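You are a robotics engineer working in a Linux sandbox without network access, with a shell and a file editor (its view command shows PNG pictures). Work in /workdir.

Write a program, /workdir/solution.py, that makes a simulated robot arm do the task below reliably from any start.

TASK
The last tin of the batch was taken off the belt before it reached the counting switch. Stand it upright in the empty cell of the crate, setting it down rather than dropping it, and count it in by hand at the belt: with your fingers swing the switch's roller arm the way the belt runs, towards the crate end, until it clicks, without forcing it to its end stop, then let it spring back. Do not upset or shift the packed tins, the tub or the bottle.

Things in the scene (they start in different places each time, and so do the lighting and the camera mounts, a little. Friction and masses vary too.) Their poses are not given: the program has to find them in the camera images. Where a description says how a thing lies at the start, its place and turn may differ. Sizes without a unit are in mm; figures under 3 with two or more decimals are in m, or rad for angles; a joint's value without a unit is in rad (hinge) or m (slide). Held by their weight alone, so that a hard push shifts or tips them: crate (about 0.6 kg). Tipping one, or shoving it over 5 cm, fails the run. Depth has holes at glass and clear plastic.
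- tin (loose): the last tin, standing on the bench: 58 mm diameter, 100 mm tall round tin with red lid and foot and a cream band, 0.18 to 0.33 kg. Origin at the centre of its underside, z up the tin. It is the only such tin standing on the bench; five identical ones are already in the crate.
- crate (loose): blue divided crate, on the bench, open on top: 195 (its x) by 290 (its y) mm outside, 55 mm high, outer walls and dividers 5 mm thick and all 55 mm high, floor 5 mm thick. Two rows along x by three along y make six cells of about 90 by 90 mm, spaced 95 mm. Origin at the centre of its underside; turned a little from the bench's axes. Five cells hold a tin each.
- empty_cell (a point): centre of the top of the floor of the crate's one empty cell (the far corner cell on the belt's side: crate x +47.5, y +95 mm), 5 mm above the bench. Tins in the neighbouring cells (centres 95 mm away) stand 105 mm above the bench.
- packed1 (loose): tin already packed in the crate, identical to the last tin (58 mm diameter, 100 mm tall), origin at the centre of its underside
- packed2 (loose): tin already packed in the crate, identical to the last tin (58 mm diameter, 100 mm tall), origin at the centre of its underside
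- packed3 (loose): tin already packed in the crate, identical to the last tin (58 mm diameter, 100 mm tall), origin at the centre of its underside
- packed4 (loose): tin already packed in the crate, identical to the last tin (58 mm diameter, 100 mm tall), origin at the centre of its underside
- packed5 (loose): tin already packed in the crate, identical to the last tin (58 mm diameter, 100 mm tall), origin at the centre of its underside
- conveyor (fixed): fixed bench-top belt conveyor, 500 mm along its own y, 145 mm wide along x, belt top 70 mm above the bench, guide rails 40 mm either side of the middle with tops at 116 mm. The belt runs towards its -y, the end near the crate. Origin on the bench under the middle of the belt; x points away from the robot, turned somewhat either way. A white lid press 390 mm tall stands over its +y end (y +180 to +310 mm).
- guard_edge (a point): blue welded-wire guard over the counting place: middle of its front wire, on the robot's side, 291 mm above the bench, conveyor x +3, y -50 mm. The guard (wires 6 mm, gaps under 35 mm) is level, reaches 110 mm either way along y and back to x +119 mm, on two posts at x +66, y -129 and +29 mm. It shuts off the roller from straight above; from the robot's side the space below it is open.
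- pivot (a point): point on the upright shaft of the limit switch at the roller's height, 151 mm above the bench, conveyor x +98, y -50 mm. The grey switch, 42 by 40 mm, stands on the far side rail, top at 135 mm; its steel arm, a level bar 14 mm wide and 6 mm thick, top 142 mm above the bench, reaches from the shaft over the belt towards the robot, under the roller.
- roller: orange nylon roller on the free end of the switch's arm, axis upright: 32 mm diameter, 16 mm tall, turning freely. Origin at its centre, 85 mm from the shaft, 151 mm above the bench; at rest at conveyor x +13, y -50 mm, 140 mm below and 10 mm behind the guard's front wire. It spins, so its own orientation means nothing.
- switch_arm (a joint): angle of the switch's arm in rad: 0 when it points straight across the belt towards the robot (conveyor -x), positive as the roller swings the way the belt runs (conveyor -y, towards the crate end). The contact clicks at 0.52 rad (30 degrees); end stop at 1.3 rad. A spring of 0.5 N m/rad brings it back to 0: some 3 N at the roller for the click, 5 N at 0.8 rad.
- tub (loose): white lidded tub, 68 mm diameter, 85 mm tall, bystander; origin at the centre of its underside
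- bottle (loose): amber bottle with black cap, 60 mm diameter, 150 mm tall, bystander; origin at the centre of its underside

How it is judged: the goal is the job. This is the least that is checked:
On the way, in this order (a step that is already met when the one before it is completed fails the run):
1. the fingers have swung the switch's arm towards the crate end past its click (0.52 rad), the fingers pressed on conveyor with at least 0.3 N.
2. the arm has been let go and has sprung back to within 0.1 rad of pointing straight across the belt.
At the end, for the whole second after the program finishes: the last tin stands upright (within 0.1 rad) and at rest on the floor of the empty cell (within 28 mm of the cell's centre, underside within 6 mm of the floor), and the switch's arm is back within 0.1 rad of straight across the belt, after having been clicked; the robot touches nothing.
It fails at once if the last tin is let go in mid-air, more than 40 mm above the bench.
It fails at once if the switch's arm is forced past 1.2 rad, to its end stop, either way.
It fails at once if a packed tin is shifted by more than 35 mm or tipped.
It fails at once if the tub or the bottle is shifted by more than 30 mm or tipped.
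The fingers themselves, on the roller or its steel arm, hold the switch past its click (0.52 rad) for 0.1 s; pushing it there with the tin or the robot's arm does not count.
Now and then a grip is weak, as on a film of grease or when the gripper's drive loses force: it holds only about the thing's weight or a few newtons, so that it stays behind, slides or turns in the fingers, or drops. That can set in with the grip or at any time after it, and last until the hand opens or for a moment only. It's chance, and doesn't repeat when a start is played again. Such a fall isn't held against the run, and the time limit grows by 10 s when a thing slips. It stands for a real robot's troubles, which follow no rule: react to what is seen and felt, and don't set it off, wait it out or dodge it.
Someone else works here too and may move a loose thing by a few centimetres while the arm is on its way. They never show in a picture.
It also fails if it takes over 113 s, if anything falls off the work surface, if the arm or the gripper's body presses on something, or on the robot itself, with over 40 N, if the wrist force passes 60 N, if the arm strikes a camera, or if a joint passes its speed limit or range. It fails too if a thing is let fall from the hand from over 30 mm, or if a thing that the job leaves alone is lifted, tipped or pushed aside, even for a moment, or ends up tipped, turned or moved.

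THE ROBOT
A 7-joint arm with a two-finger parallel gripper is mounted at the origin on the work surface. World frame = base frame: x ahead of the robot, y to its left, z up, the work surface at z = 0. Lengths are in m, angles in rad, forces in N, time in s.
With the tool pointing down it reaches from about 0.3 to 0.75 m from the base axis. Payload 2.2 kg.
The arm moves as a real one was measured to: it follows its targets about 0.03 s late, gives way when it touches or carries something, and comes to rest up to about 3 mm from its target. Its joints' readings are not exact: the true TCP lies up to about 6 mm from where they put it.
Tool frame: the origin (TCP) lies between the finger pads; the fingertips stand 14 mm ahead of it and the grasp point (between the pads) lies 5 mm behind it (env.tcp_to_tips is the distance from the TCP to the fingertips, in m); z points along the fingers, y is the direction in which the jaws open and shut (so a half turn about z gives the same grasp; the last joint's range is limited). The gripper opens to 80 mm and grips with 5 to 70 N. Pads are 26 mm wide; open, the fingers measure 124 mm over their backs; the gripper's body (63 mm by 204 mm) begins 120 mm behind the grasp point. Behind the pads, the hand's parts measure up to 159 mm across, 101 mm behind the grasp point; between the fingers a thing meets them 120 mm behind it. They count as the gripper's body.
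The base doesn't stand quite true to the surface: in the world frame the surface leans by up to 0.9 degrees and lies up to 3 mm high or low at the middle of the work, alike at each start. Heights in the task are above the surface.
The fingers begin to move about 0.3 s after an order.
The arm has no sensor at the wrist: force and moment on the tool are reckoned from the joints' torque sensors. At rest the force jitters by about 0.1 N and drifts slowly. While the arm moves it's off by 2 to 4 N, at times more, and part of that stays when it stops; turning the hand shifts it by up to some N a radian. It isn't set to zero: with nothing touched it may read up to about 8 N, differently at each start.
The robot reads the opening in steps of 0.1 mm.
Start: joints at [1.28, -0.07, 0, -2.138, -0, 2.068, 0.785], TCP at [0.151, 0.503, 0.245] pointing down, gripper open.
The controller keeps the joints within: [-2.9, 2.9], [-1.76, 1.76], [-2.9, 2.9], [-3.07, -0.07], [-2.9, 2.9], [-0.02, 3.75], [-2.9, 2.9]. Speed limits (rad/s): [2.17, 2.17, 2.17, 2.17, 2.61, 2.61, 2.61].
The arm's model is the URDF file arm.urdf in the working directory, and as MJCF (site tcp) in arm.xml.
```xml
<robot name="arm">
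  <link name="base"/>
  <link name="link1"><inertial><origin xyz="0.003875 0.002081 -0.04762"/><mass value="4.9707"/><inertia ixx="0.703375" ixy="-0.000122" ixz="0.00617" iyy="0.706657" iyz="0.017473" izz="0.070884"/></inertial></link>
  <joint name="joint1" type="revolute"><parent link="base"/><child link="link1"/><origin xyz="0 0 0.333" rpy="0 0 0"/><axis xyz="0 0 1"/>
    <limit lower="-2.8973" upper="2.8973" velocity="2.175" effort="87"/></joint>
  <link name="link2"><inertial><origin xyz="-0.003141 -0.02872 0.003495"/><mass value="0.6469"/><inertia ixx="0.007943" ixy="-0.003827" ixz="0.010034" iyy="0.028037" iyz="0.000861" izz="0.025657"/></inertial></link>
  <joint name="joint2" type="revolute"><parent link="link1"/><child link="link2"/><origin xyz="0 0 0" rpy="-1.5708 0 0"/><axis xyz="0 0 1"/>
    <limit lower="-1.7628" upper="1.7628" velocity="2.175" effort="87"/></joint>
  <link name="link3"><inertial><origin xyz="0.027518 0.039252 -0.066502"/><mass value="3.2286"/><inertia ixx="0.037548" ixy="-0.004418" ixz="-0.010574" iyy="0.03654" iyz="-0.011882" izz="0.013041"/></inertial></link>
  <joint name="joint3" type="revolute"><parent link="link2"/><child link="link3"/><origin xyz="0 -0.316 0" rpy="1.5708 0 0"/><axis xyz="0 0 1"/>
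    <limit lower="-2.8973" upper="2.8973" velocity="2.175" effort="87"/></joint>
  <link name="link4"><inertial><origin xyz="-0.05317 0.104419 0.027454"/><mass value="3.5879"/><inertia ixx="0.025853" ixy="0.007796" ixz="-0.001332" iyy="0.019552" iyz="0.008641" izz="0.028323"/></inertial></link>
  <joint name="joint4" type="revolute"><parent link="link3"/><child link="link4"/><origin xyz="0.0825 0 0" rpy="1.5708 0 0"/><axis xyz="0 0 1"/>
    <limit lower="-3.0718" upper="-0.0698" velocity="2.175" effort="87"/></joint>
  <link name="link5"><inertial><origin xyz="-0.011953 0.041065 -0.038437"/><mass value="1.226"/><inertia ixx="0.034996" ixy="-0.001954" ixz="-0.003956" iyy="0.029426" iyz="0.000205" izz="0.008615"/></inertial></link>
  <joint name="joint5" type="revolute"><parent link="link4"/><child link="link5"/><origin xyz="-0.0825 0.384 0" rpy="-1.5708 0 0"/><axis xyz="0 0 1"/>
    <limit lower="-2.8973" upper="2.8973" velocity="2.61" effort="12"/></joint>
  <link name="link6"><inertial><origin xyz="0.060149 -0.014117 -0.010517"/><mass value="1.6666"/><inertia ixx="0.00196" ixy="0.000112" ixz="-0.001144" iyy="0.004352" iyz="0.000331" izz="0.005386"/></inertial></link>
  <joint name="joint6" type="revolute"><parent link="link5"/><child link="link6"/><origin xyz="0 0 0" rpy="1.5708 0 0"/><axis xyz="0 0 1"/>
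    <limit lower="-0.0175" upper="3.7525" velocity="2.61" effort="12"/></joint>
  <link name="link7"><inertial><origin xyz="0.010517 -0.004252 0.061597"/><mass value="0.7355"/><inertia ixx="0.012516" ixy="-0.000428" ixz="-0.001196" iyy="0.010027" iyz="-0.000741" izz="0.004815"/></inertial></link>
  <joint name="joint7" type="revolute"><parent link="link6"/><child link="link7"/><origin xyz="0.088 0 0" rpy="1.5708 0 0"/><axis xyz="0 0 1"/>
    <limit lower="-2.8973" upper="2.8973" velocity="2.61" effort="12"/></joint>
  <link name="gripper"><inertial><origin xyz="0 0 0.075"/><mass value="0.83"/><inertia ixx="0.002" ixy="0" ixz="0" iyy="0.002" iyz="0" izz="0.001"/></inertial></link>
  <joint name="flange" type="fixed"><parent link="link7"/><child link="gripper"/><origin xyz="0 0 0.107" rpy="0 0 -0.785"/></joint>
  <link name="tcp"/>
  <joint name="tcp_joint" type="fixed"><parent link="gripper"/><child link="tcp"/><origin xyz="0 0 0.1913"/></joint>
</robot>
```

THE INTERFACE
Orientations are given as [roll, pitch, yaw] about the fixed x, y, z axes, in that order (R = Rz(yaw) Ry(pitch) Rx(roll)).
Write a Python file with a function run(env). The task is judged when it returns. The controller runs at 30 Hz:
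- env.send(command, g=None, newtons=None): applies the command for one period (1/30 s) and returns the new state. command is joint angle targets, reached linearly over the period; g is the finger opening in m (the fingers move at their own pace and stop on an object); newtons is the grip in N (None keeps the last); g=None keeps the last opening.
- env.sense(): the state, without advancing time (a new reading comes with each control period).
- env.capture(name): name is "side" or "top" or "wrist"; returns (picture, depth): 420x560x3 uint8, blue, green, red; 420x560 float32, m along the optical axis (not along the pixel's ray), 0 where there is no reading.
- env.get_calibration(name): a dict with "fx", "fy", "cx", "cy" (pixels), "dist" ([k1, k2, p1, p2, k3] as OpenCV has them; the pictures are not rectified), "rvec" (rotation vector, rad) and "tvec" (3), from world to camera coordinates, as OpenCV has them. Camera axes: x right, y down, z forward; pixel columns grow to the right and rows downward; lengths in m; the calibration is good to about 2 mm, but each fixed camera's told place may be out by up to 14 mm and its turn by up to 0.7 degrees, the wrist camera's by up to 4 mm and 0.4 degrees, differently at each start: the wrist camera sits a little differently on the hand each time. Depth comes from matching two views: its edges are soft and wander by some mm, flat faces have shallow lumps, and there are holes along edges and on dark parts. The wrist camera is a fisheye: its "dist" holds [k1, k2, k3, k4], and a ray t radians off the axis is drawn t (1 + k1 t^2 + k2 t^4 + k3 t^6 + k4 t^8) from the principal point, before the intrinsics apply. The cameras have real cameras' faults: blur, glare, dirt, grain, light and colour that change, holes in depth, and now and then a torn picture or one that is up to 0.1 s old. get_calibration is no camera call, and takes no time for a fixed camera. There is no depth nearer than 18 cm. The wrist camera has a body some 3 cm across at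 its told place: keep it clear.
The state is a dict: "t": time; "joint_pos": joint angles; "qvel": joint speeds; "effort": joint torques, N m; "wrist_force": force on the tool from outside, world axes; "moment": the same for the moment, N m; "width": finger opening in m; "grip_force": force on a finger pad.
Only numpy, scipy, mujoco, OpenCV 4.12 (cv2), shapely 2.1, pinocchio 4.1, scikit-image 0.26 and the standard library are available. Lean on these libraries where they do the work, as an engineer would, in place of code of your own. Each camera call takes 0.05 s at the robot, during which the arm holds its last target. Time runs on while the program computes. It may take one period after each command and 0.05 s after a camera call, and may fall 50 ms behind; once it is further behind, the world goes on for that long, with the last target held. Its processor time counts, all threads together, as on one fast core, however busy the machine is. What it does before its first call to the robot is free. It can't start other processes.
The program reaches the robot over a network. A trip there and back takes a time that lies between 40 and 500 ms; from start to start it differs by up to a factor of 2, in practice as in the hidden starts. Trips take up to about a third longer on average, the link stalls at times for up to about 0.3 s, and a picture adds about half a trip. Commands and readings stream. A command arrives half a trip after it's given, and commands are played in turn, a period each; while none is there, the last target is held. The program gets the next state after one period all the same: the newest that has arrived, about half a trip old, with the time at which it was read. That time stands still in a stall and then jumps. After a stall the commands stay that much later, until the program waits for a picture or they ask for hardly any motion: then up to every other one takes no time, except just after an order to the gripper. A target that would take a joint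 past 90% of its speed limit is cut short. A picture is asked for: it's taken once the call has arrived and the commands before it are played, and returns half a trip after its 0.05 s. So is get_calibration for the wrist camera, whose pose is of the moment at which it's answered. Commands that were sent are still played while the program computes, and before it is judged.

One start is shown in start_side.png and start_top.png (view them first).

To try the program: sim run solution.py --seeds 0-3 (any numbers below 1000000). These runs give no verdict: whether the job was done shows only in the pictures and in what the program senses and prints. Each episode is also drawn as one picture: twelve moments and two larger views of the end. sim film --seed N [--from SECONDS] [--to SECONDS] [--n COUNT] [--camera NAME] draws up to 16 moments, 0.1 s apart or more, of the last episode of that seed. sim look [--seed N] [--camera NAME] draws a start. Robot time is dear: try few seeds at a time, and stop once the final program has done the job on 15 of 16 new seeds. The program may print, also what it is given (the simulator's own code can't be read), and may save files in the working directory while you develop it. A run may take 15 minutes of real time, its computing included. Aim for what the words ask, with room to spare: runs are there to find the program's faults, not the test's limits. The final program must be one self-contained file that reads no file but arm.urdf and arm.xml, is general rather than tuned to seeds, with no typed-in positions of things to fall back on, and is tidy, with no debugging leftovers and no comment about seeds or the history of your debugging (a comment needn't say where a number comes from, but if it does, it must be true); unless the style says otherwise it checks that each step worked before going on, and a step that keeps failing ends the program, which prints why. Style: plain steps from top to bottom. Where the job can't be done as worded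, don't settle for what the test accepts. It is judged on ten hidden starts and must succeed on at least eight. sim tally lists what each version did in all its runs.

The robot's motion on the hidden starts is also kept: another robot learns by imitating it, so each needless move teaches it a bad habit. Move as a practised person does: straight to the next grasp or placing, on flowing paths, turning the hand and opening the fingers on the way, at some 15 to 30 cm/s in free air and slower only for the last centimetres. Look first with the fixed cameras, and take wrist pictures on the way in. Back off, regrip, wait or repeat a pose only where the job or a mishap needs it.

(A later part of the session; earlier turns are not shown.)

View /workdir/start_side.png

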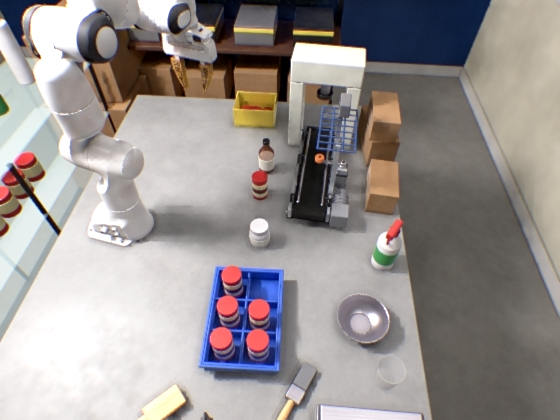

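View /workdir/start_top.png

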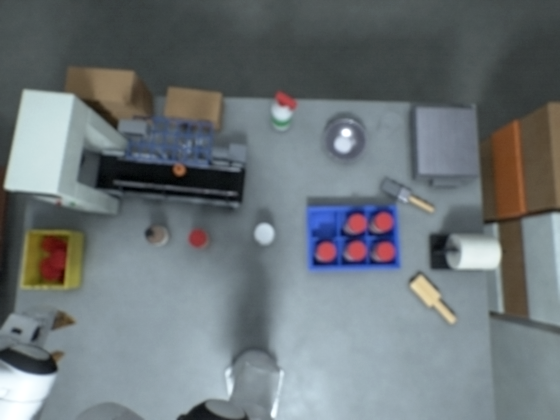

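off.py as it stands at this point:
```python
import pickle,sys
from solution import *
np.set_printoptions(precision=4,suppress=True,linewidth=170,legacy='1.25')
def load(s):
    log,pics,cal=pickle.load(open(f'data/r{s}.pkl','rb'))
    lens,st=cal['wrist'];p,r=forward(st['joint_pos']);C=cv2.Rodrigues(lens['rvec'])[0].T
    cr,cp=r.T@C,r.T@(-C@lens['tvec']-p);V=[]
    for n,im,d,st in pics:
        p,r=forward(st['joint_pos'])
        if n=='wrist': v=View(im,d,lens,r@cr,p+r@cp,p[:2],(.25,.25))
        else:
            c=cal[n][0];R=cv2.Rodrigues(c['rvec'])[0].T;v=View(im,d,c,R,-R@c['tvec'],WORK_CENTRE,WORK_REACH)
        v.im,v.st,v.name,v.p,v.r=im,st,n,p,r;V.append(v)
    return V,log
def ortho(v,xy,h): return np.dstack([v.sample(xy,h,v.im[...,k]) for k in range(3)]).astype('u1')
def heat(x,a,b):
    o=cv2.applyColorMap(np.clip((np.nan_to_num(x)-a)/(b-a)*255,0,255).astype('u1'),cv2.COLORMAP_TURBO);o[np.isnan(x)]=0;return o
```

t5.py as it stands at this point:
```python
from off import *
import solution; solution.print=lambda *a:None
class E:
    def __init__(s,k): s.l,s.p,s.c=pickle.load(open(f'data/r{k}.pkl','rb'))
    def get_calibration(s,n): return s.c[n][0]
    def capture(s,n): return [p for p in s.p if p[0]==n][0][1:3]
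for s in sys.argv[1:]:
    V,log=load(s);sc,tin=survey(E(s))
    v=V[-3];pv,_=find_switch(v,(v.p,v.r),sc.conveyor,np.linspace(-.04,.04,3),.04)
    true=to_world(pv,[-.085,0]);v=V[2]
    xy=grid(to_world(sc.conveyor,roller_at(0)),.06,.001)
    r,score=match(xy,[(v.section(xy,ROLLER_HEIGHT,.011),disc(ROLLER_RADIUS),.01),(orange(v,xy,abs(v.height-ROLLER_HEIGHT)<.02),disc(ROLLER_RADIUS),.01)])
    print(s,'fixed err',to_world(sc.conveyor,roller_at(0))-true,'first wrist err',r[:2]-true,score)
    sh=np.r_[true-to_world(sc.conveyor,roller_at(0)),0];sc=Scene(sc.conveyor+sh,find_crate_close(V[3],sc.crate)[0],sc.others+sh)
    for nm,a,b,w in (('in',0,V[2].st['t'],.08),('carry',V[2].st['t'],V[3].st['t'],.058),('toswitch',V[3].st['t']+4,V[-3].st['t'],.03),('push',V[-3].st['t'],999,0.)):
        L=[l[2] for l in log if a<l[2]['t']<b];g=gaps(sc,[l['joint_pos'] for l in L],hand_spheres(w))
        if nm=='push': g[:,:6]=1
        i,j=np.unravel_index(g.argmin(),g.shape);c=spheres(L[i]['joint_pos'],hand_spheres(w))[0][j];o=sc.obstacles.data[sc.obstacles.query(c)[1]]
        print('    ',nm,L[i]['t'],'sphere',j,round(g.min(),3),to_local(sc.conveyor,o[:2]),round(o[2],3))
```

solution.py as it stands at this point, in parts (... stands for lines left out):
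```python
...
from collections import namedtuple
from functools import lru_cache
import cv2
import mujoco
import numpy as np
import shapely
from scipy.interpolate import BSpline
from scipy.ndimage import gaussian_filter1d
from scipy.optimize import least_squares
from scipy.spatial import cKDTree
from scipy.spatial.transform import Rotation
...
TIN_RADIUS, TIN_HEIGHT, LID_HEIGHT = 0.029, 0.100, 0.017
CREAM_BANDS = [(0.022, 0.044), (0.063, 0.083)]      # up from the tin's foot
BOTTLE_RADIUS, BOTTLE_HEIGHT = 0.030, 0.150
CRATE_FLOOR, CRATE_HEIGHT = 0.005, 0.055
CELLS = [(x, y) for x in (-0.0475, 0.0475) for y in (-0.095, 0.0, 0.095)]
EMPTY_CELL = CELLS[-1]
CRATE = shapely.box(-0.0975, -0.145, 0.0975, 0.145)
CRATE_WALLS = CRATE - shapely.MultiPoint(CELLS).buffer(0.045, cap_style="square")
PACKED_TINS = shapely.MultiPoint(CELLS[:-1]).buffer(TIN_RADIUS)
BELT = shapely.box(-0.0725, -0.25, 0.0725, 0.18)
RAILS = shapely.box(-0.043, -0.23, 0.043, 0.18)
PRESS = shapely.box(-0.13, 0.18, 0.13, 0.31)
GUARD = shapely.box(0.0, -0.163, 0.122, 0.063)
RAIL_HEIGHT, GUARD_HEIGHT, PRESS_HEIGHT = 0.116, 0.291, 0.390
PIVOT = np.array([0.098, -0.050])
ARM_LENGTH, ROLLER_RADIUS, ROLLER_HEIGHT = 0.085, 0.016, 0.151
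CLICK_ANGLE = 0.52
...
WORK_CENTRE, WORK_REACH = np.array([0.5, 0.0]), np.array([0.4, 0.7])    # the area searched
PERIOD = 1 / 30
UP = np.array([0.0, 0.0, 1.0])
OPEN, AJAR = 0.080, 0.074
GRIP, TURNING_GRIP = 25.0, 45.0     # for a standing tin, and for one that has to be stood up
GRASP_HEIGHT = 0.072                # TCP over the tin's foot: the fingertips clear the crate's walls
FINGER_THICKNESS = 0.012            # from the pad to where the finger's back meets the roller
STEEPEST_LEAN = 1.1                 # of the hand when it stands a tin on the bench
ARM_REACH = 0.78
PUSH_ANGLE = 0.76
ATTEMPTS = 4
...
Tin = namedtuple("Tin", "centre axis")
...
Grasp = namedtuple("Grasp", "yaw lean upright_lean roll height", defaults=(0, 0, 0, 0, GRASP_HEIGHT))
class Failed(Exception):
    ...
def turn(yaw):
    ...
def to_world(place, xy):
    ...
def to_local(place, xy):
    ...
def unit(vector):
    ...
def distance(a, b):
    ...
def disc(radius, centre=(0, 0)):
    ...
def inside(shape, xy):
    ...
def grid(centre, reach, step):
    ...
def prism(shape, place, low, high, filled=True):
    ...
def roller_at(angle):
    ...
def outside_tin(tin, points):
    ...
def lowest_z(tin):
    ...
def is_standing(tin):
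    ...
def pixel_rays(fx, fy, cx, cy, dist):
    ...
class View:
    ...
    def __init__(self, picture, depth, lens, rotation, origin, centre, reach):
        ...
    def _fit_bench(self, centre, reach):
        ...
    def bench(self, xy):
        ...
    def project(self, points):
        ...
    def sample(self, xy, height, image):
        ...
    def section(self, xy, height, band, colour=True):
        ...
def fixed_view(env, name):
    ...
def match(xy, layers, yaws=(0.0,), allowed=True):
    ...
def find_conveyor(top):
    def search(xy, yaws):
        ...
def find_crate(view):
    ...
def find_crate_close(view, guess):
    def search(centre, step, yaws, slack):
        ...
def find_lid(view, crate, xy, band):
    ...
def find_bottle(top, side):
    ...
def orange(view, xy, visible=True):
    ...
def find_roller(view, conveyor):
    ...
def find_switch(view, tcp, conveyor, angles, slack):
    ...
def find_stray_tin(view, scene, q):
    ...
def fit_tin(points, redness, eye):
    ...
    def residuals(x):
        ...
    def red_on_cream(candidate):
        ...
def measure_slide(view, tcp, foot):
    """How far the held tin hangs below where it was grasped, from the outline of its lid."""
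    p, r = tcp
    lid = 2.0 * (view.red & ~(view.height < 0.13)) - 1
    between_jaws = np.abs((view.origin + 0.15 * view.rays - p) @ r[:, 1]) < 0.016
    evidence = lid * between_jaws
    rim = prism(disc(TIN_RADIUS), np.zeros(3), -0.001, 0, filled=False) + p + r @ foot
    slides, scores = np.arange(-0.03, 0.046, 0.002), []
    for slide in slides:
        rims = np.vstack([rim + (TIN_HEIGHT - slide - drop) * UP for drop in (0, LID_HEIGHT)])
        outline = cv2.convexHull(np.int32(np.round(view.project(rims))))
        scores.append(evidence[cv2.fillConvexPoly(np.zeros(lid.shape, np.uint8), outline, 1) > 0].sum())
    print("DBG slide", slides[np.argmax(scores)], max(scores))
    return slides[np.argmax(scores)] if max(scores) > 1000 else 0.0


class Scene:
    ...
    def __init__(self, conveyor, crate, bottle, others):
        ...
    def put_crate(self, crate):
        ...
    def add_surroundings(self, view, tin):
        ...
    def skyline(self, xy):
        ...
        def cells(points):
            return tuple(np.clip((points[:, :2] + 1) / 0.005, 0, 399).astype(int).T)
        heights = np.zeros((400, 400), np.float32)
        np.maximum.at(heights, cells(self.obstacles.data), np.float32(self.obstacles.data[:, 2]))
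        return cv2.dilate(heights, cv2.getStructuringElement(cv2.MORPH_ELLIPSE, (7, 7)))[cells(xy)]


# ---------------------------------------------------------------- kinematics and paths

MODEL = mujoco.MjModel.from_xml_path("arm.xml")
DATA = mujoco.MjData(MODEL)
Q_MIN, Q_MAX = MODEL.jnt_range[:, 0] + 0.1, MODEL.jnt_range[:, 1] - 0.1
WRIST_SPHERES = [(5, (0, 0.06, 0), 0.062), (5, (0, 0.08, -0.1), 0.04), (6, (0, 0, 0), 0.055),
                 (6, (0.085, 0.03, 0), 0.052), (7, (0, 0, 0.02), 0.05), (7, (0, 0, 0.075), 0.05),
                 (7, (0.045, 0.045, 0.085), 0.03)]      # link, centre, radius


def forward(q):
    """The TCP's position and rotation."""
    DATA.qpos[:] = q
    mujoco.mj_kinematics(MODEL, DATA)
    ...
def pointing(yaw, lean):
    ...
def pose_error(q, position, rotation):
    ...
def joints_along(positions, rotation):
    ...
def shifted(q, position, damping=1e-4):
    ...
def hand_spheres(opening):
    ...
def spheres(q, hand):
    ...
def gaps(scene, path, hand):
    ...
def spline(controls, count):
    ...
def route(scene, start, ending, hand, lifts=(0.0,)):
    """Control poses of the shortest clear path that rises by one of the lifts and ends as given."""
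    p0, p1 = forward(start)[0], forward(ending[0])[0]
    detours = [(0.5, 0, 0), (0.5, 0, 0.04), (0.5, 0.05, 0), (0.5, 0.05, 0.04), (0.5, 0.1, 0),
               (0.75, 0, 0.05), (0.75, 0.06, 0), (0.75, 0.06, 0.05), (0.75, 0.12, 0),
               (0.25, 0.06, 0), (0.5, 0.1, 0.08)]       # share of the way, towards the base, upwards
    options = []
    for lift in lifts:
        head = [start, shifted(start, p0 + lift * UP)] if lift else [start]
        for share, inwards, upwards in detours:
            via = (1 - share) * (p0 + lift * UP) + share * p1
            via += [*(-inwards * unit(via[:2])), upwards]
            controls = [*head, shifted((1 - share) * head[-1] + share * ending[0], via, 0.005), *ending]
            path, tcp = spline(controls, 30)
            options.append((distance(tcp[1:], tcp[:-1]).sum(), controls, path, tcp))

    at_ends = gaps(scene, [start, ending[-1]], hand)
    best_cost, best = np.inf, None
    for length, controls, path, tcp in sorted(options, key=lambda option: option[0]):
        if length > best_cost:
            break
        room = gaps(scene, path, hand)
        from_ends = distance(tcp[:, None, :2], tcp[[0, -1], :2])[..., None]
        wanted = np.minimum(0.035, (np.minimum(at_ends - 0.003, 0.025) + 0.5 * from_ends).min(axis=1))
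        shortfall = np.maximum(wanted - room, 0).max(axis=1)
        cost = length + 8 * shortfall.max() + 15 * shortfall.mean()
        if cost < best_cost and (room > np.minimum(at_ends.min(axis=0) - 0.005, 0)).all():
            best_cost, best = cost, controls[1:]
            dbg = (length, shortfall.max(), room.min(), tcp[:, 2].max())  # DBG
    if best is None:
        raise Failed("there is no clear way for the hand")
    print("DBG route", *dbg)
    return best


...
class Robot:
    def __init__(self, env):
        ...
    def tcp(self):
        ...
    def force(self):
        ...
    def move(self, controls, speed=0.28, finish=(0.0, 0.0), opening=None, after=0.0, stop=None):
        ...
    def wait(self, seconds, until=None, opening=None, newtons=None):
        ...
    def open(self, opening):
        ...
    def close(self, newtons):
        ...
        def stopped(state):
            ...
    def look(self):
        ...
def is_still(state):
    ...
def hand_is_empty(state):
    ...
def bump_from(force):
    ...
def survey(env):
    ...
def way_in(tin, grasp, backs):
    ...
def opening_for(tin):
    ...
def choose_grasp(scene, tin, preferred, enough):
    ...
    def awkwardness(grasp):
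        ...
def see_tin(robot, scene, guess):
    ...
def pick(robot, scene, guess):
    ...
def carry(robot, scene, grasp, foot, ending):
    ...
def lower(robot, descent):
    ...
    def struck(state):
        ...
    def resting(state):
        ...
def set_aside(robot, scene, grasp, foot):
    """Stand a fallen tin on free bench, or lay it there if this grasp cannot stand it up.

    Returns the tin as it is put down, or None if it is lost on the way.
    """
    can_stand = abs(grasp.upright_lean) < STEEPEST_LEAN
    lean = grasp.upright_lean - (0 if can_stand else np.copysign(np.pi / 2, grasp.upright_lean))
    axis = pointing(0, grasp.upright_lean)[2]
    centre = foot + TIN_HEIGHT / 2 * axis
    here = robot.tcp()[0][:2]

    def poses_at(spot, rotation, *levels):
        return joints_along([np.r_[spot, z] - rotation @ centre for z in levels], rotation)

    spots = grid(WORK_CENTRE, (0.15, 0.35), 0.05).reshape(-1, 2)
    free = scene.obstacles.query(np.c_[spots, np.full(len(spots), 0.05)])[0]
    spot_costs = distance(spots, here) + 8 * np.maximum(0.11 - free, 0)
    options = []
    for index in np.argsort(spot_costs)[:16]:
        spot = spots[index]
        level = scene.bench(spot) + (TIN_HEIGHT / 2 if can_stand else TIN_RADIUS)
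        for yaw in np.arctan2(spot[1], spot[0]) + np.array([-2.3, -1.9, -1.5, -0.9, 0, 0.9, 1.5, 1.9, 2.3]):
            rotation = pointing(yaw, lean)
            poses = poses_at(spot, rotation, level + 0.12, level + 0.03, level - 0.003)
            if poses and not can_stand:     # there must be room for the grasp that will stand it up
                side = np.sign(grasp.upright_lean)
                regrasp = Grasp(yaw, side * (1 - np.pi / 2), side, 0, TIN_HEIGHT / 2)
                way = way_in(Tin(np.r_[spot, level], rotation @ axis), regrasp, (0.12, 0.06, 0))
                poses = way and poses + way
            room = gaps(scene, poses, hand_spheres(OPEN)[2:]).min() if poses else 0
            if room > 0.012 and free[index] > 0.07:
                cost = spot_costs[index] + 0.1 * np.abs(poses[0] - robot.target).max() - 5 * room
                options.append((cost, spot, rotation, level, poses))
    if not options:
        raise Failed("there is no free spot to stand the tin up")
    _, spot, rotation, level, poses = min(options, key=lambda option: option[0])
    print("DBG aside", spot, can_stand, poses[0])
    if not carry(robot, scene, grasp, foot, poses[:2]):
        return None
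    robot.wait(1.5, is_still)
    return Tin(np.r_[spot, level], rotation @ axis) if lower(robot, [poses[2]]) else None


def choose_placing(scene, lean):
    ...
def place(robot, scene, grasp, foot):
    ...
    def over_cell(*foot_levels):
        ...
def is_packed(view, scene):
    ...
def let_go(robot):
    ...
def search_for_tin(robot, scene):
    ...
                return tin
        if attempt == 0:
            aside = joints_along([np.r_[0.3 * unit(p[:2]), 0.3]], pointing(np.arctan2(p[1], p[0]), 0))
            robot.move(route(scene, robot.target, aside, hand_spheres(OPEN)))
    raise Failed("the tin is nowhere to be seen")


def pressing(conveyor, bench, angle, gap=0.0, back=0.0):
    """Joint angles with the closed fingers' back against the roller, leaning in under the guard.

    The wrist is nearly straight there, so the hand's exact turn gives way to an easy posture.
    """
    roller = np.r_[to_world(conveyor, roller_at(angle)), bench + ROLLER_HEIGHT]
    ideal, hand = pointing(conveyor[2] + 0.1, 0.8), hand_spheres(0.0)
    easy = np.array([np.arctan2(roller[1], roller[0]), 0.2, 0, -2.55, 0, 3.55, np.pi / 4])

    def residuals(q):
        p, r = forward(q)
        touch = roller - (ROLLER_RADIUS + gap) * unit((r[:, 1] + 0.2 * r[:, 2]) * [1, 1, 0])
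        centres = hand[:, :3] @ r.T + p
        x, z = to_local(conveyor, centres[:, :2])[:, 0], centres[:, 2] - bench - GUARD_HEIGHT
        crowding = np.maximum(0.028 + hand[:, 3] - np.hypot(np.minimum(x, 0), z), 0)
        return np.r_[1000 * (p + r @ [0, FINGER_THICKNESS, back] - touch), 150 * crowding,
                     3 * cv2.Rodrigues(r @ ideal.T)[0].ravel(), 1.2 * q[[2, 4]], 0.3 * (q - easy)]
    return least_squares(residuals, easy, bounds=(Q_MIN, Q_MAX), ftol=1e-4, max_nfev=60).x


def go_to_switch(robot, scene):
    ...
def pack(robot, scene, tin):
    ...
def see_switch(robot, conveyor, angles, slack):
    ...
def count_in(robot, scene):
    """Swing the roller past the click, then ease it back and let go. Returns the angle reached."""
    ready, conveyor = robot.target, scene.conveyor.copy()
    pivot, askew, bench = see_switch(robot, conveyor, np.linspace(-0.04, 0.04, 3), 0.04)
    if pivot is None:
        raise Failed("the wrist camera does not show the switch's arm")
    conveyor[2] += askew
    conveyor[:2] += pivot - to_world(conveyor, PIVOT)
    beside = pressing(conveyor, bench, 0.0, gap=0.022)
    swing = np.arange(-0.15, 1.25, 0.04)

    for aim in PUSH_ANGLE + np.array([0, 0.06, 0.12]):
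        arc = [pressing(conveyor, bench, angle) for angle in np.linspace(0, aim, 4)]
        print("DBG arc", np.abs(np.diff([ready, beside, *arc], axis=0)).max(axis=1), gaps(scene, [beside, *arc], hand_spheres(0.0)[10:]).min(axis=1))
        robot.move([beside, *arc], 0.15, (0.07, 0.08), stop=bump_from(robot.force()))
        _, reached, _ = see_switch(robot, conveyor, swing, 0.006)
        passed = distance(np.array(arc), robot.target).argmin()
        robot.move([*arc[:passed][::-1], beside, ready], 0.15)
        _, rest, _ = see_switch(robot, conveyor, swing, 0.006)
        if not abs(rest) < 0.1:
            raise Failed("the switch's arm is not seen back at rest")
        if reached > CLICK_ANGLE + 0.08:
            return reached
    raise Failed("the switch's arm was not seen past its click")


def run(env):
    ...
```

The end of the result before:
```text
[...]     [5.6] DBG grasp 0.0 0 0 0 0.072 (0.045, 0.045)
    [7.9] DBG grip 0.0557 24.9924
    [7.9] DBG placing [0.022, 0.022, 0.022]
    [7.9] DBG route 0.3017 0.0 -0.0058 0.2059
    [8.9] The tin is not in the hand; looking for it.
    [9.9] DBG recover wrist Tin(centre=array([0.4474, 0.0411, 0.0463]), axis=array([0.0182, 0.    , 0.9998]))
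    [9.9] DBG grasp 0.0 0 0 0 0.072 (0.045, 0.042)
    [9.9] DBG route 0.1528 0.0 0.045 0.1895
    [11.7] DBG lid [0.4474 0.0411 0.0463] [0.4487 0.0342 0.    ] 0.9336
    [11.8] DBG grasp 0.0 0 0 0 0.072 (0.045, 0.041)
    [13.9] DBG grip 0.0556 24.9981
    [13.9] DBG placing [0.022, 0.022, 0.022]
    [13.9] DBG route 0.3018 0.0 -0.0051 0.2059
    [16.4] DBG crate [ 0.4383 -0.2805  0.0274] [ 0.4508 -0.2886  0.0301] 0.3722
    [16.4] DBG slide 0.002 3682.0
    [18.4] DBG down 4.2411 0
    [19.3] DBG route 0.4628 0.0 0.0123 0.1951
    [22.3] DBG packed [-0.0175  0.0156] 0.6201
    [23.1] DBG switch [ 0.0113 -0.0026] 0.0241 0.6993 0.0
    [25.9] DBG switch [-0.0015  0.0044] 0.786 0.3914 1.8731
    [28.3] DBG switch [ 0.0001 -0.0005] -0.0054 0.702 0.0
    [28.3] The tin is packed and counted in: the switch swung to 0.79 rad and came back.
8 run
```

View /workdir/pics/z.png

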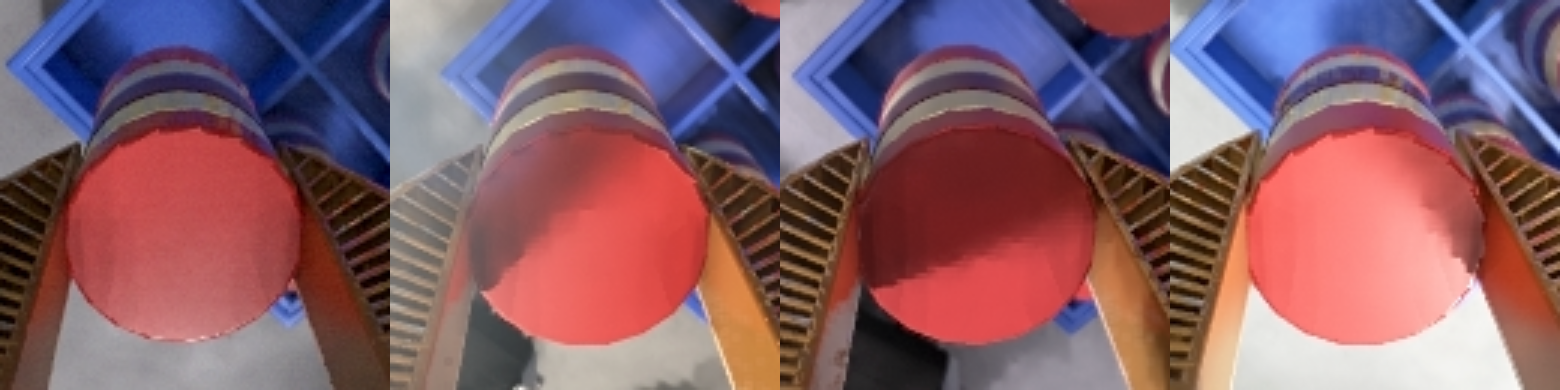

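```bash
cd /workdir; grep -e 'DBG arc' out.txt; sed -i 's/sc.crate)\[0\],sc.others+sh)/sc.crate)[0],sc.bottle+sh,sc.others+sh)/; s/g\[:,:6\]=1/g[:,:8]=1/; s/,V\[-3\].st\[.t.\],.03)/,V[-3].st["t"],.074)/' t5.py; python3 t5.py 11 12 13 14 16; sim film --seed 12 --from 14 --to 25 --n 12 --camera top
```

```text
    [21.2] DBG arc [0.3016 0.0375 0.0403 0.0556 0.0799] [0.0443 0.0365 0.0342 0.0279 0.018 ]
    [19.3] DBG arc [0.2858 0.052  0.0534 0.0514 0.0458] [0.045  0.0396 0.0368 0.029  0.0172]
    [17.9] DBG arc [0.8699 0.0456 0.1268 0.023  0.2584] [0.0296 0.022  0.02   0.0159 0.014 ]
    [16.9] DBG arc [0.2227 0.0532 0.0543 0.0525 0.0481] [0.045  0.045  0.044  0.0376 0.027 ]
    [17.4] DBG arc [0.3199 0.0636 0.0818 0.0366 0.0649] [0.0407 0.0332 0.0311 0.0249 0.0158]
    [18.3] DBG arc [0.2169 0.0512 0.0527 0.0511 0.0461] [0.045  0.045  0.045  0.0399 0.029 ]
    [17.5] DBG arc [0.3423 0.0239 0.0686 0.055  0.095 ] [0.045  0.0438 0.0417 0.0356 0.0257]
    [23.2] DBG arc [0.271  0.0509 0.0525 0.0505 0.0451] [0.0441 0.0377 0.0347 0.0274 0.017 ]
11 fixed err [-0.0063  0.0023] first wrist err [-0.0047  0.0005] 0.17343186
     in 2.5333 sphere 0 0.045 [-0.2753  0.4087] 0.078
     carry 7.375 sphere 7 0.038 [-0.1633 -0.1076] 0.12
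     toswitch 15.7917 sphere 0 0.01 [ 0.0669 -0.333 ] 0.055
     push 22.8 sphere 20 0.024 [-0.     -0.0746] 0.291
12 fixed err [-0.0097  0.0058] first wrist err [-0.0357 -0.0001] 0.05925549
     in 2.1 sphere 0 0.045 [-0.3397  0.2238] 0.085
     carry 6.2167 sphere 0 0.019 [-0.2334  0.0973] 0.044
     toswitch 15.7333 sphere 6 0.007 [ 0.    -0.163] 0.291
     push 22.6 sphere 20 0.022 [-0.     -0.1139] 0.291
13 fixed err [0.002  0.0057] first wrist err [0.0057 0.0218] 0.10345251
     in 1.7833 sphere 0 0.045 [-0.3776  0.2625] 0.075
     carry 5.575 sphere 0 0.045 [-0.0467 -0.3917] 0.105
     toswitch 15.0167 sphere 6 0.016 [-0.    -0.163] 0.291
     push 19.6083 sphere 20 0.027 [ 0.    -0.104] 0.291
14 fixed err [-0.0078  0.0116] first wrist err [-0.0052  0.0018] 0.5368961
     in 1.9667 sphere 0 0.045 [-0.3826  0.2996] 0.086
     carry 9.425 sphere 6 0.019 [ 0.    -0.163] 0.291
     toswitch 15.25 sphere 6 0.002 [ 0.    -0.163] 0.291
     push 20.3083 sphere 20 0.026 [ 0.    -0.104] 0.291
16 fixed err [-0.0014 -0.0153] first wrist err [-0.0033  0.0004] 0.140498
     in 2.1833 sphere 0 0.045 [-0.3731  0.2967] 0.084
     carry 8.15 sphere 4 0.018 [-0.15   0.008] 0.12
     toswitch 15.45 sphere 4 0.011 [ 0.    -0.163] 0.291
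     push 20.3333 sphere 20 0.025 [-0.     -0.1139] 0.291
picture: /workdir/pics/part_1_12.png
```

View /workdir/pics/part_1_12.png

```bash
cd /workdir; python3 - <<'E'
s=open('solution.py').read()
def rep(a,b):
    global s
    assert a in s,a
    s=s.replace(a,b)
def between(a,b,new):
    global s
    i=s.index(a);j=s.index(b,i);s=s[:i]+new+s[j:]
between('    detours = [','            path, tcp = spline(controls, 30)','''    options = []
    for lift in lifts:
        head = [start, shifted(start, p0 + lift * UP)] if lift else [start]
        for shares, inwards, upwards in DETOURS:
            vias = []
            for share in shares:
                via = (1 - share) * (p0 + lift * UP) + share * p1
                via += [*(-inwards * unit(via[:2])), upwards]
                vias.append(shifted((1 - share) * head[-1] + share * ending[0], via, 0.005))
            controls = [*head, *vias, *ending]
''')
rep('''# link, centre, radius
''','''# link, centre, radius
# Ways to bend a path: at which shares of its length, how far towards the base, how far upwards.
DETOURS = [((0.5,), 0, 0), ((0.5,), 0, 0.04), ((0.5,), 0.05, 0), ((0.5,), 0.05, 0.04),
           ((0.5,), 0.1, 0), ((0.5,), 0.15, 0), ((0.5,), 0.1, 0.08), ((0.25,), 0.06, 0),
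           ((0.75,), 0, 0.05), ((0.75,), 0.06, 0), ((0.75,), 0.06, 0.05), ((0.75,), 0.12, 0),
           ((0.3, 0.75), 0.04, 0.04), ((0.3, 0.75), 0.07, 0.02), ((0.3, 0.75), 0.1, 0.04)]
''')
between('def pressing(','def pack(','''def pressing(conveyor, bench, angle, like=None, gap=0.0, back=0.0):
    """Joint angles with the closed fingers' back against the roller, leaning in under the guard.

    The wrist is nearly straight there, so the hand's exact turn gives way to an easy posture,
    or to one like the given one. gap and back stand the hand off sideways and along the fingers.
    """
    roller = np.r_[to_world(conveyor, roller_at(angle)), bench + ROLLER_HEIGHT]
    hand = hand_spheres(0.0)
    if like is None:
        like = np.array([np.arctan2(roller[1], roller[0]), 0.2, 0, -2.55, 0, 3.55, np.pi / 4])
        ideal = pointing(conveyor[2] + 0.1, 0.8)
    else:
        ideal = forward(like)[1]

    def residuals(q):
        p, r = forward(q)
        touch = roller - (ROLLER_RADIUS + gap) * unit((r[:, 1] + 0.2 * r[:, 2]) * [1, 1, 0])
        centres = hand[:, :3] @ r.T + p
        x, z = to_local(conveyor, centres[:, :2])[:, 0], centres[:, 2] - bench - GUARD_HEIGHT
        crowding = np.maximum(0.028 + hand[:, 3] - np.hypot(np.minimum(x, 0), z), 0)
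        return np.r_[1000 * (p + r @ [0, FINGER_THICKNESS, back] - touch), 150 * crowding,
                     3 * cv2.Rodrigues(r @ ideal.T)[0].ravel(),
                     (q - like) * [0.3, 0.3, 1.3, 0.3, 1.3, 0.3, 0.3]]
    start = np.clip(like, Q_MIN + 0.01, Q_MAX - 0.01)
    return least_squares(residuals, start, bounds=(Q_MIN, Q_MAX), ftol=1e-5, max_nfev=150).x


def go_to_switch(robot, scene):
    """Rise clear of the tin and bring the closing fingers to just short of the roller."""
    pushed = pressing(scene.conveyor, 0.0, PUSH_ANGLE)
    ready = pressing(scene.conveyor, 0.0, 0.0, pushed, gap=0.025, back=0.06)
    lifts = np.maximum(np.array([0.19, 0.23, 0.27]) - forward(robot.target)[0][2], 0)
    robot.move(route(scene, robot.target, [ready], hand_spheres(AJAR), lifts), opening=0.0, after=0.1)


''')
rep('''    beside = pressing(conveyor, bench, 0.0, gap=0.022)''','''    pushed = pressing(conveyor, bench, PUSH_ANGLE)
    beside = pressing(conveyor, bench, 0.0, pushed, gap=0.022)''')
rep('pressing(conveyor, bench, angle) for','pressing(conveyor, bench, angle, pushed) for')
rep('''    return slides[np.argmax(scores)] if max(scores) > 1000 else 0.0''','''    slide = slides[np.argmax(scores)]
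    return slide if max(scores) > 1000 and abs(slide) > 0.007 else 0.0      # less may be only glare''')
open('solution.py','w').write(s)
E
cat > t8.py <<'E'
from off import *
import time,solution
np.set_printoptions(precision=2)
for x,y,c in [(.53,.26,-.35),(.52,.33,-.42),(.55,.18,-.42),(.62,.36,-.3),(.58,.22,-.22),(.56,.24,-.17),(.6,.3,0),(.55,.24,.38),(.52,.18,.42),(.53,.18,.1),(.64,.36,.3)]:
    cv=np.array([x,y,c]);t=time.time();pu=pressing(cv,0,PUSH_ANGLE);rd=pressing(cv,0,0,pu,.025,.06);cv+=[.005,.005,.02]
    pu=pressing(cv,-.008,PUSH_ANGLE);Q=[rd,pressing(cv,-.008,0,pu,.022)]+[pressing(cv,-.008,a,pu) for a in np.linspace(0,PUSH_ANGLE,4)];t=time.time()-t
    sc=Scene(cv,np.array([.5,-.4,0]),np.array([.3,-.3,0]),np.zeros((1,3)));path,_=spline(Q,40)
    C=np.array([spheres(q,hand_spheres(0.))[0] for q in path])+[0,0,.008];R=spheres(pu,hand_spheres(0.))[1]
    g=sc.obstacles.query(C)[0]-R
    ax=lambda q,k:np.r_[forward(q)[1][:2,k]@turn(c),forward(q)[1][2,k]]
    print((x,y,c),'%.2fs'%t,abs(np.diff(Q,axis=0)).max(1),'gap %.3f %.3f low %.3f'%(g[:,:2].min(),g[:,2:].min(),(C[...,2]-R)[:,8:].min()),'y',ax(Q[2],1),ax(Q[-1],1),'z',ax(Q[-1],2),pu)
exec(open('t5.py').read().split('for s in sys')[0].replace('solution.print=lambda *a:None','solution.print=lambda *a:a[0]=="DBG route" and print(np.array(a[1:])*1000)'))
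for s in (11,12,13,14,16):
    V,log=load(s);sc,tin=survey(E(s))
    class Rb:
        target=[l for l in log if l[1]==AJAR][0][0]
        def move(s,*a,**k):pass
    t=time.time();go_to_switch(Rb(),sc);print(time.time()-t)
E
python3 t8.py
```

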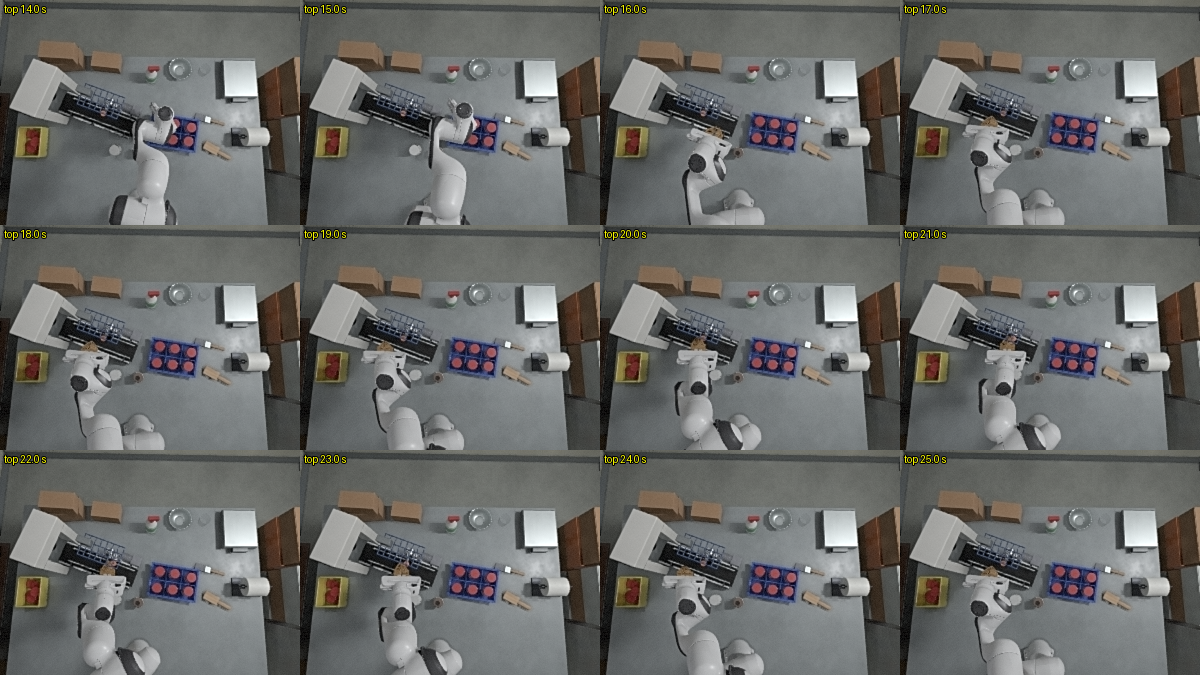

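```text
(0.53, 0.26, -0.35) 0.13s [0.27 0.05 0.04 0.05 0.06] gap 0.026 0.027 low 0.201 y [ 0.37 -0.91 -0.18] [ 0.33 -0.94 -0.12] z [ 0.63  0.31 -0.71] [ 0.73  0.1  -0.18 -2.74  0.58  3.65  0.77]
(0.52, 0.33, -0.42) 0.12s [0.3  0.04 0.05 0.04 0.04] gap 0.027 0.028 low 0.198 y [ 0.42 -0.89 -0.19] [ 0.39 -0.91 -0.14] z [ 0.62  0.37 -0.69] [ 1.29  0.2  -0.51 -2.66  0.84  3.65  0.78]
(0.55, 0.18, -0.42) 0.12s [0.28 0.05 0.04 0.05 0.06] gap 0.025 0.027 low 0.202 y [ 0.36 -0.92 -0.17] [ 0.32 -0.94 -0.11] z [ 0.63  0.3  -0.71] [ 0.43  0.08 -0.08 -2.78  0.43  3.65  0.81]
(0.62, 0.36, -0.3) 0.09s [0.22 0.05 0.04 0.04 0.05] gap 0.027 0.028 low 0.195 y [ 0.38 -0.89 -0.24] [ 0.35 -0.91 -0.21] z [ 0.64  0.4  -0.65] [ 0.79  0.37 -0.25 -2.39  0.38  3.61  0.99]
(0.58, 0.22, -0.22) 0.09s [0.26 0.05 0.05 0.05 0.05] gap 0.025 0.030 low 0.199 y [ 0.29 -0.94 -0.17] [ 0.25 -0.96 -0.13] z [ 0.67  0.26 -0.69] [ 0.38  0.19 -0.07 -2.64  0.22  3.64  0.89]
(0.56, 0.24, -0.17) 0.12s [0.26 0.05 0.05 0.05 0.05] gap 0.025 0.030 low 0.200 y [ 0.28 -0.95 -0.16] [ 0.24 -0.96 -0.12] z [ 0.67  0.26 -0.69] [ 0.41  0.17 -0.06 -2.67  0.21  3.65  0.89]
(0.6, 0.3, 0) 0.07s [0.25 0.05 0.05 0.05 0.05] gap 0.024 0.030 low 0.201 y [ 0.24 -0.96 -0.12] [ 0.21 -0.97 -0.08] z [ 0.69  0.21 -0.69] [ 0.46  0.31 -0.09 -2.44  0.12  3.54  0.87]
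(0.55, 0.24, 0.38) 0.10s [0.28 0.05 0.05 0.04 0.05] gap 0.021 0.028 low 0.198 y [ 0.07 -1.    0.05] [ 0.04 -1.    0.08] z [ 0.73 -0.03 -0.68] [ 0.17  0.27  0.07 -2.54 -0.14  3.63  0.71]
(0.52, 0.18, 0.42) 0.14s [0.3  0.04 0.04 0.04 0.09] gap 0.021 0.028 low 0.198 y [ 0.08 -0.99  0.07] [ 0.06 -0.99  0.1 ] z [ 0.72 -0.02 -0.69] [-0.16  0.2   0.21 -2.64 -0.41  3.65  0.75]
(0.53, 0.18, 0.1) 0.11s [0.3  0.05 0.05 0.05 0.04] gap 0.022 0.029 low 0.202 y [ 0.15 -0.99 -0.03] [ 0.11 -0.99  0.01] z [ 0.71  0.07 -0.7 ] [ 0.17  0.14  0.01 -2.72 -0.02  3.65  0.77]
(0.64, 0.36, 0.3) 0.09s [0.23 0.05 0.05 0.05 0.04] gap 0.022 0.030 low 0.202 y [ 0.15 -0.99 -0.02] [ 0.11 -0.99  0.01] z [ 0.72  0.08 -0.69] [ 0.39  0.48  0.01 -2.13 -0.01  3.41  0.77]
[480.18   2.56   4.69 215.23]
0.13825058937072754
[618.44  16.66   2.58 317.06]
0.21387648582458496
[530.     0.     5.9  208.92]
0.09372425079345703
[507.56   0.     1.24 219.06]
0.1041419506072998
[498.31   1.76   1.43 248.08]
0.16011333465576172
```

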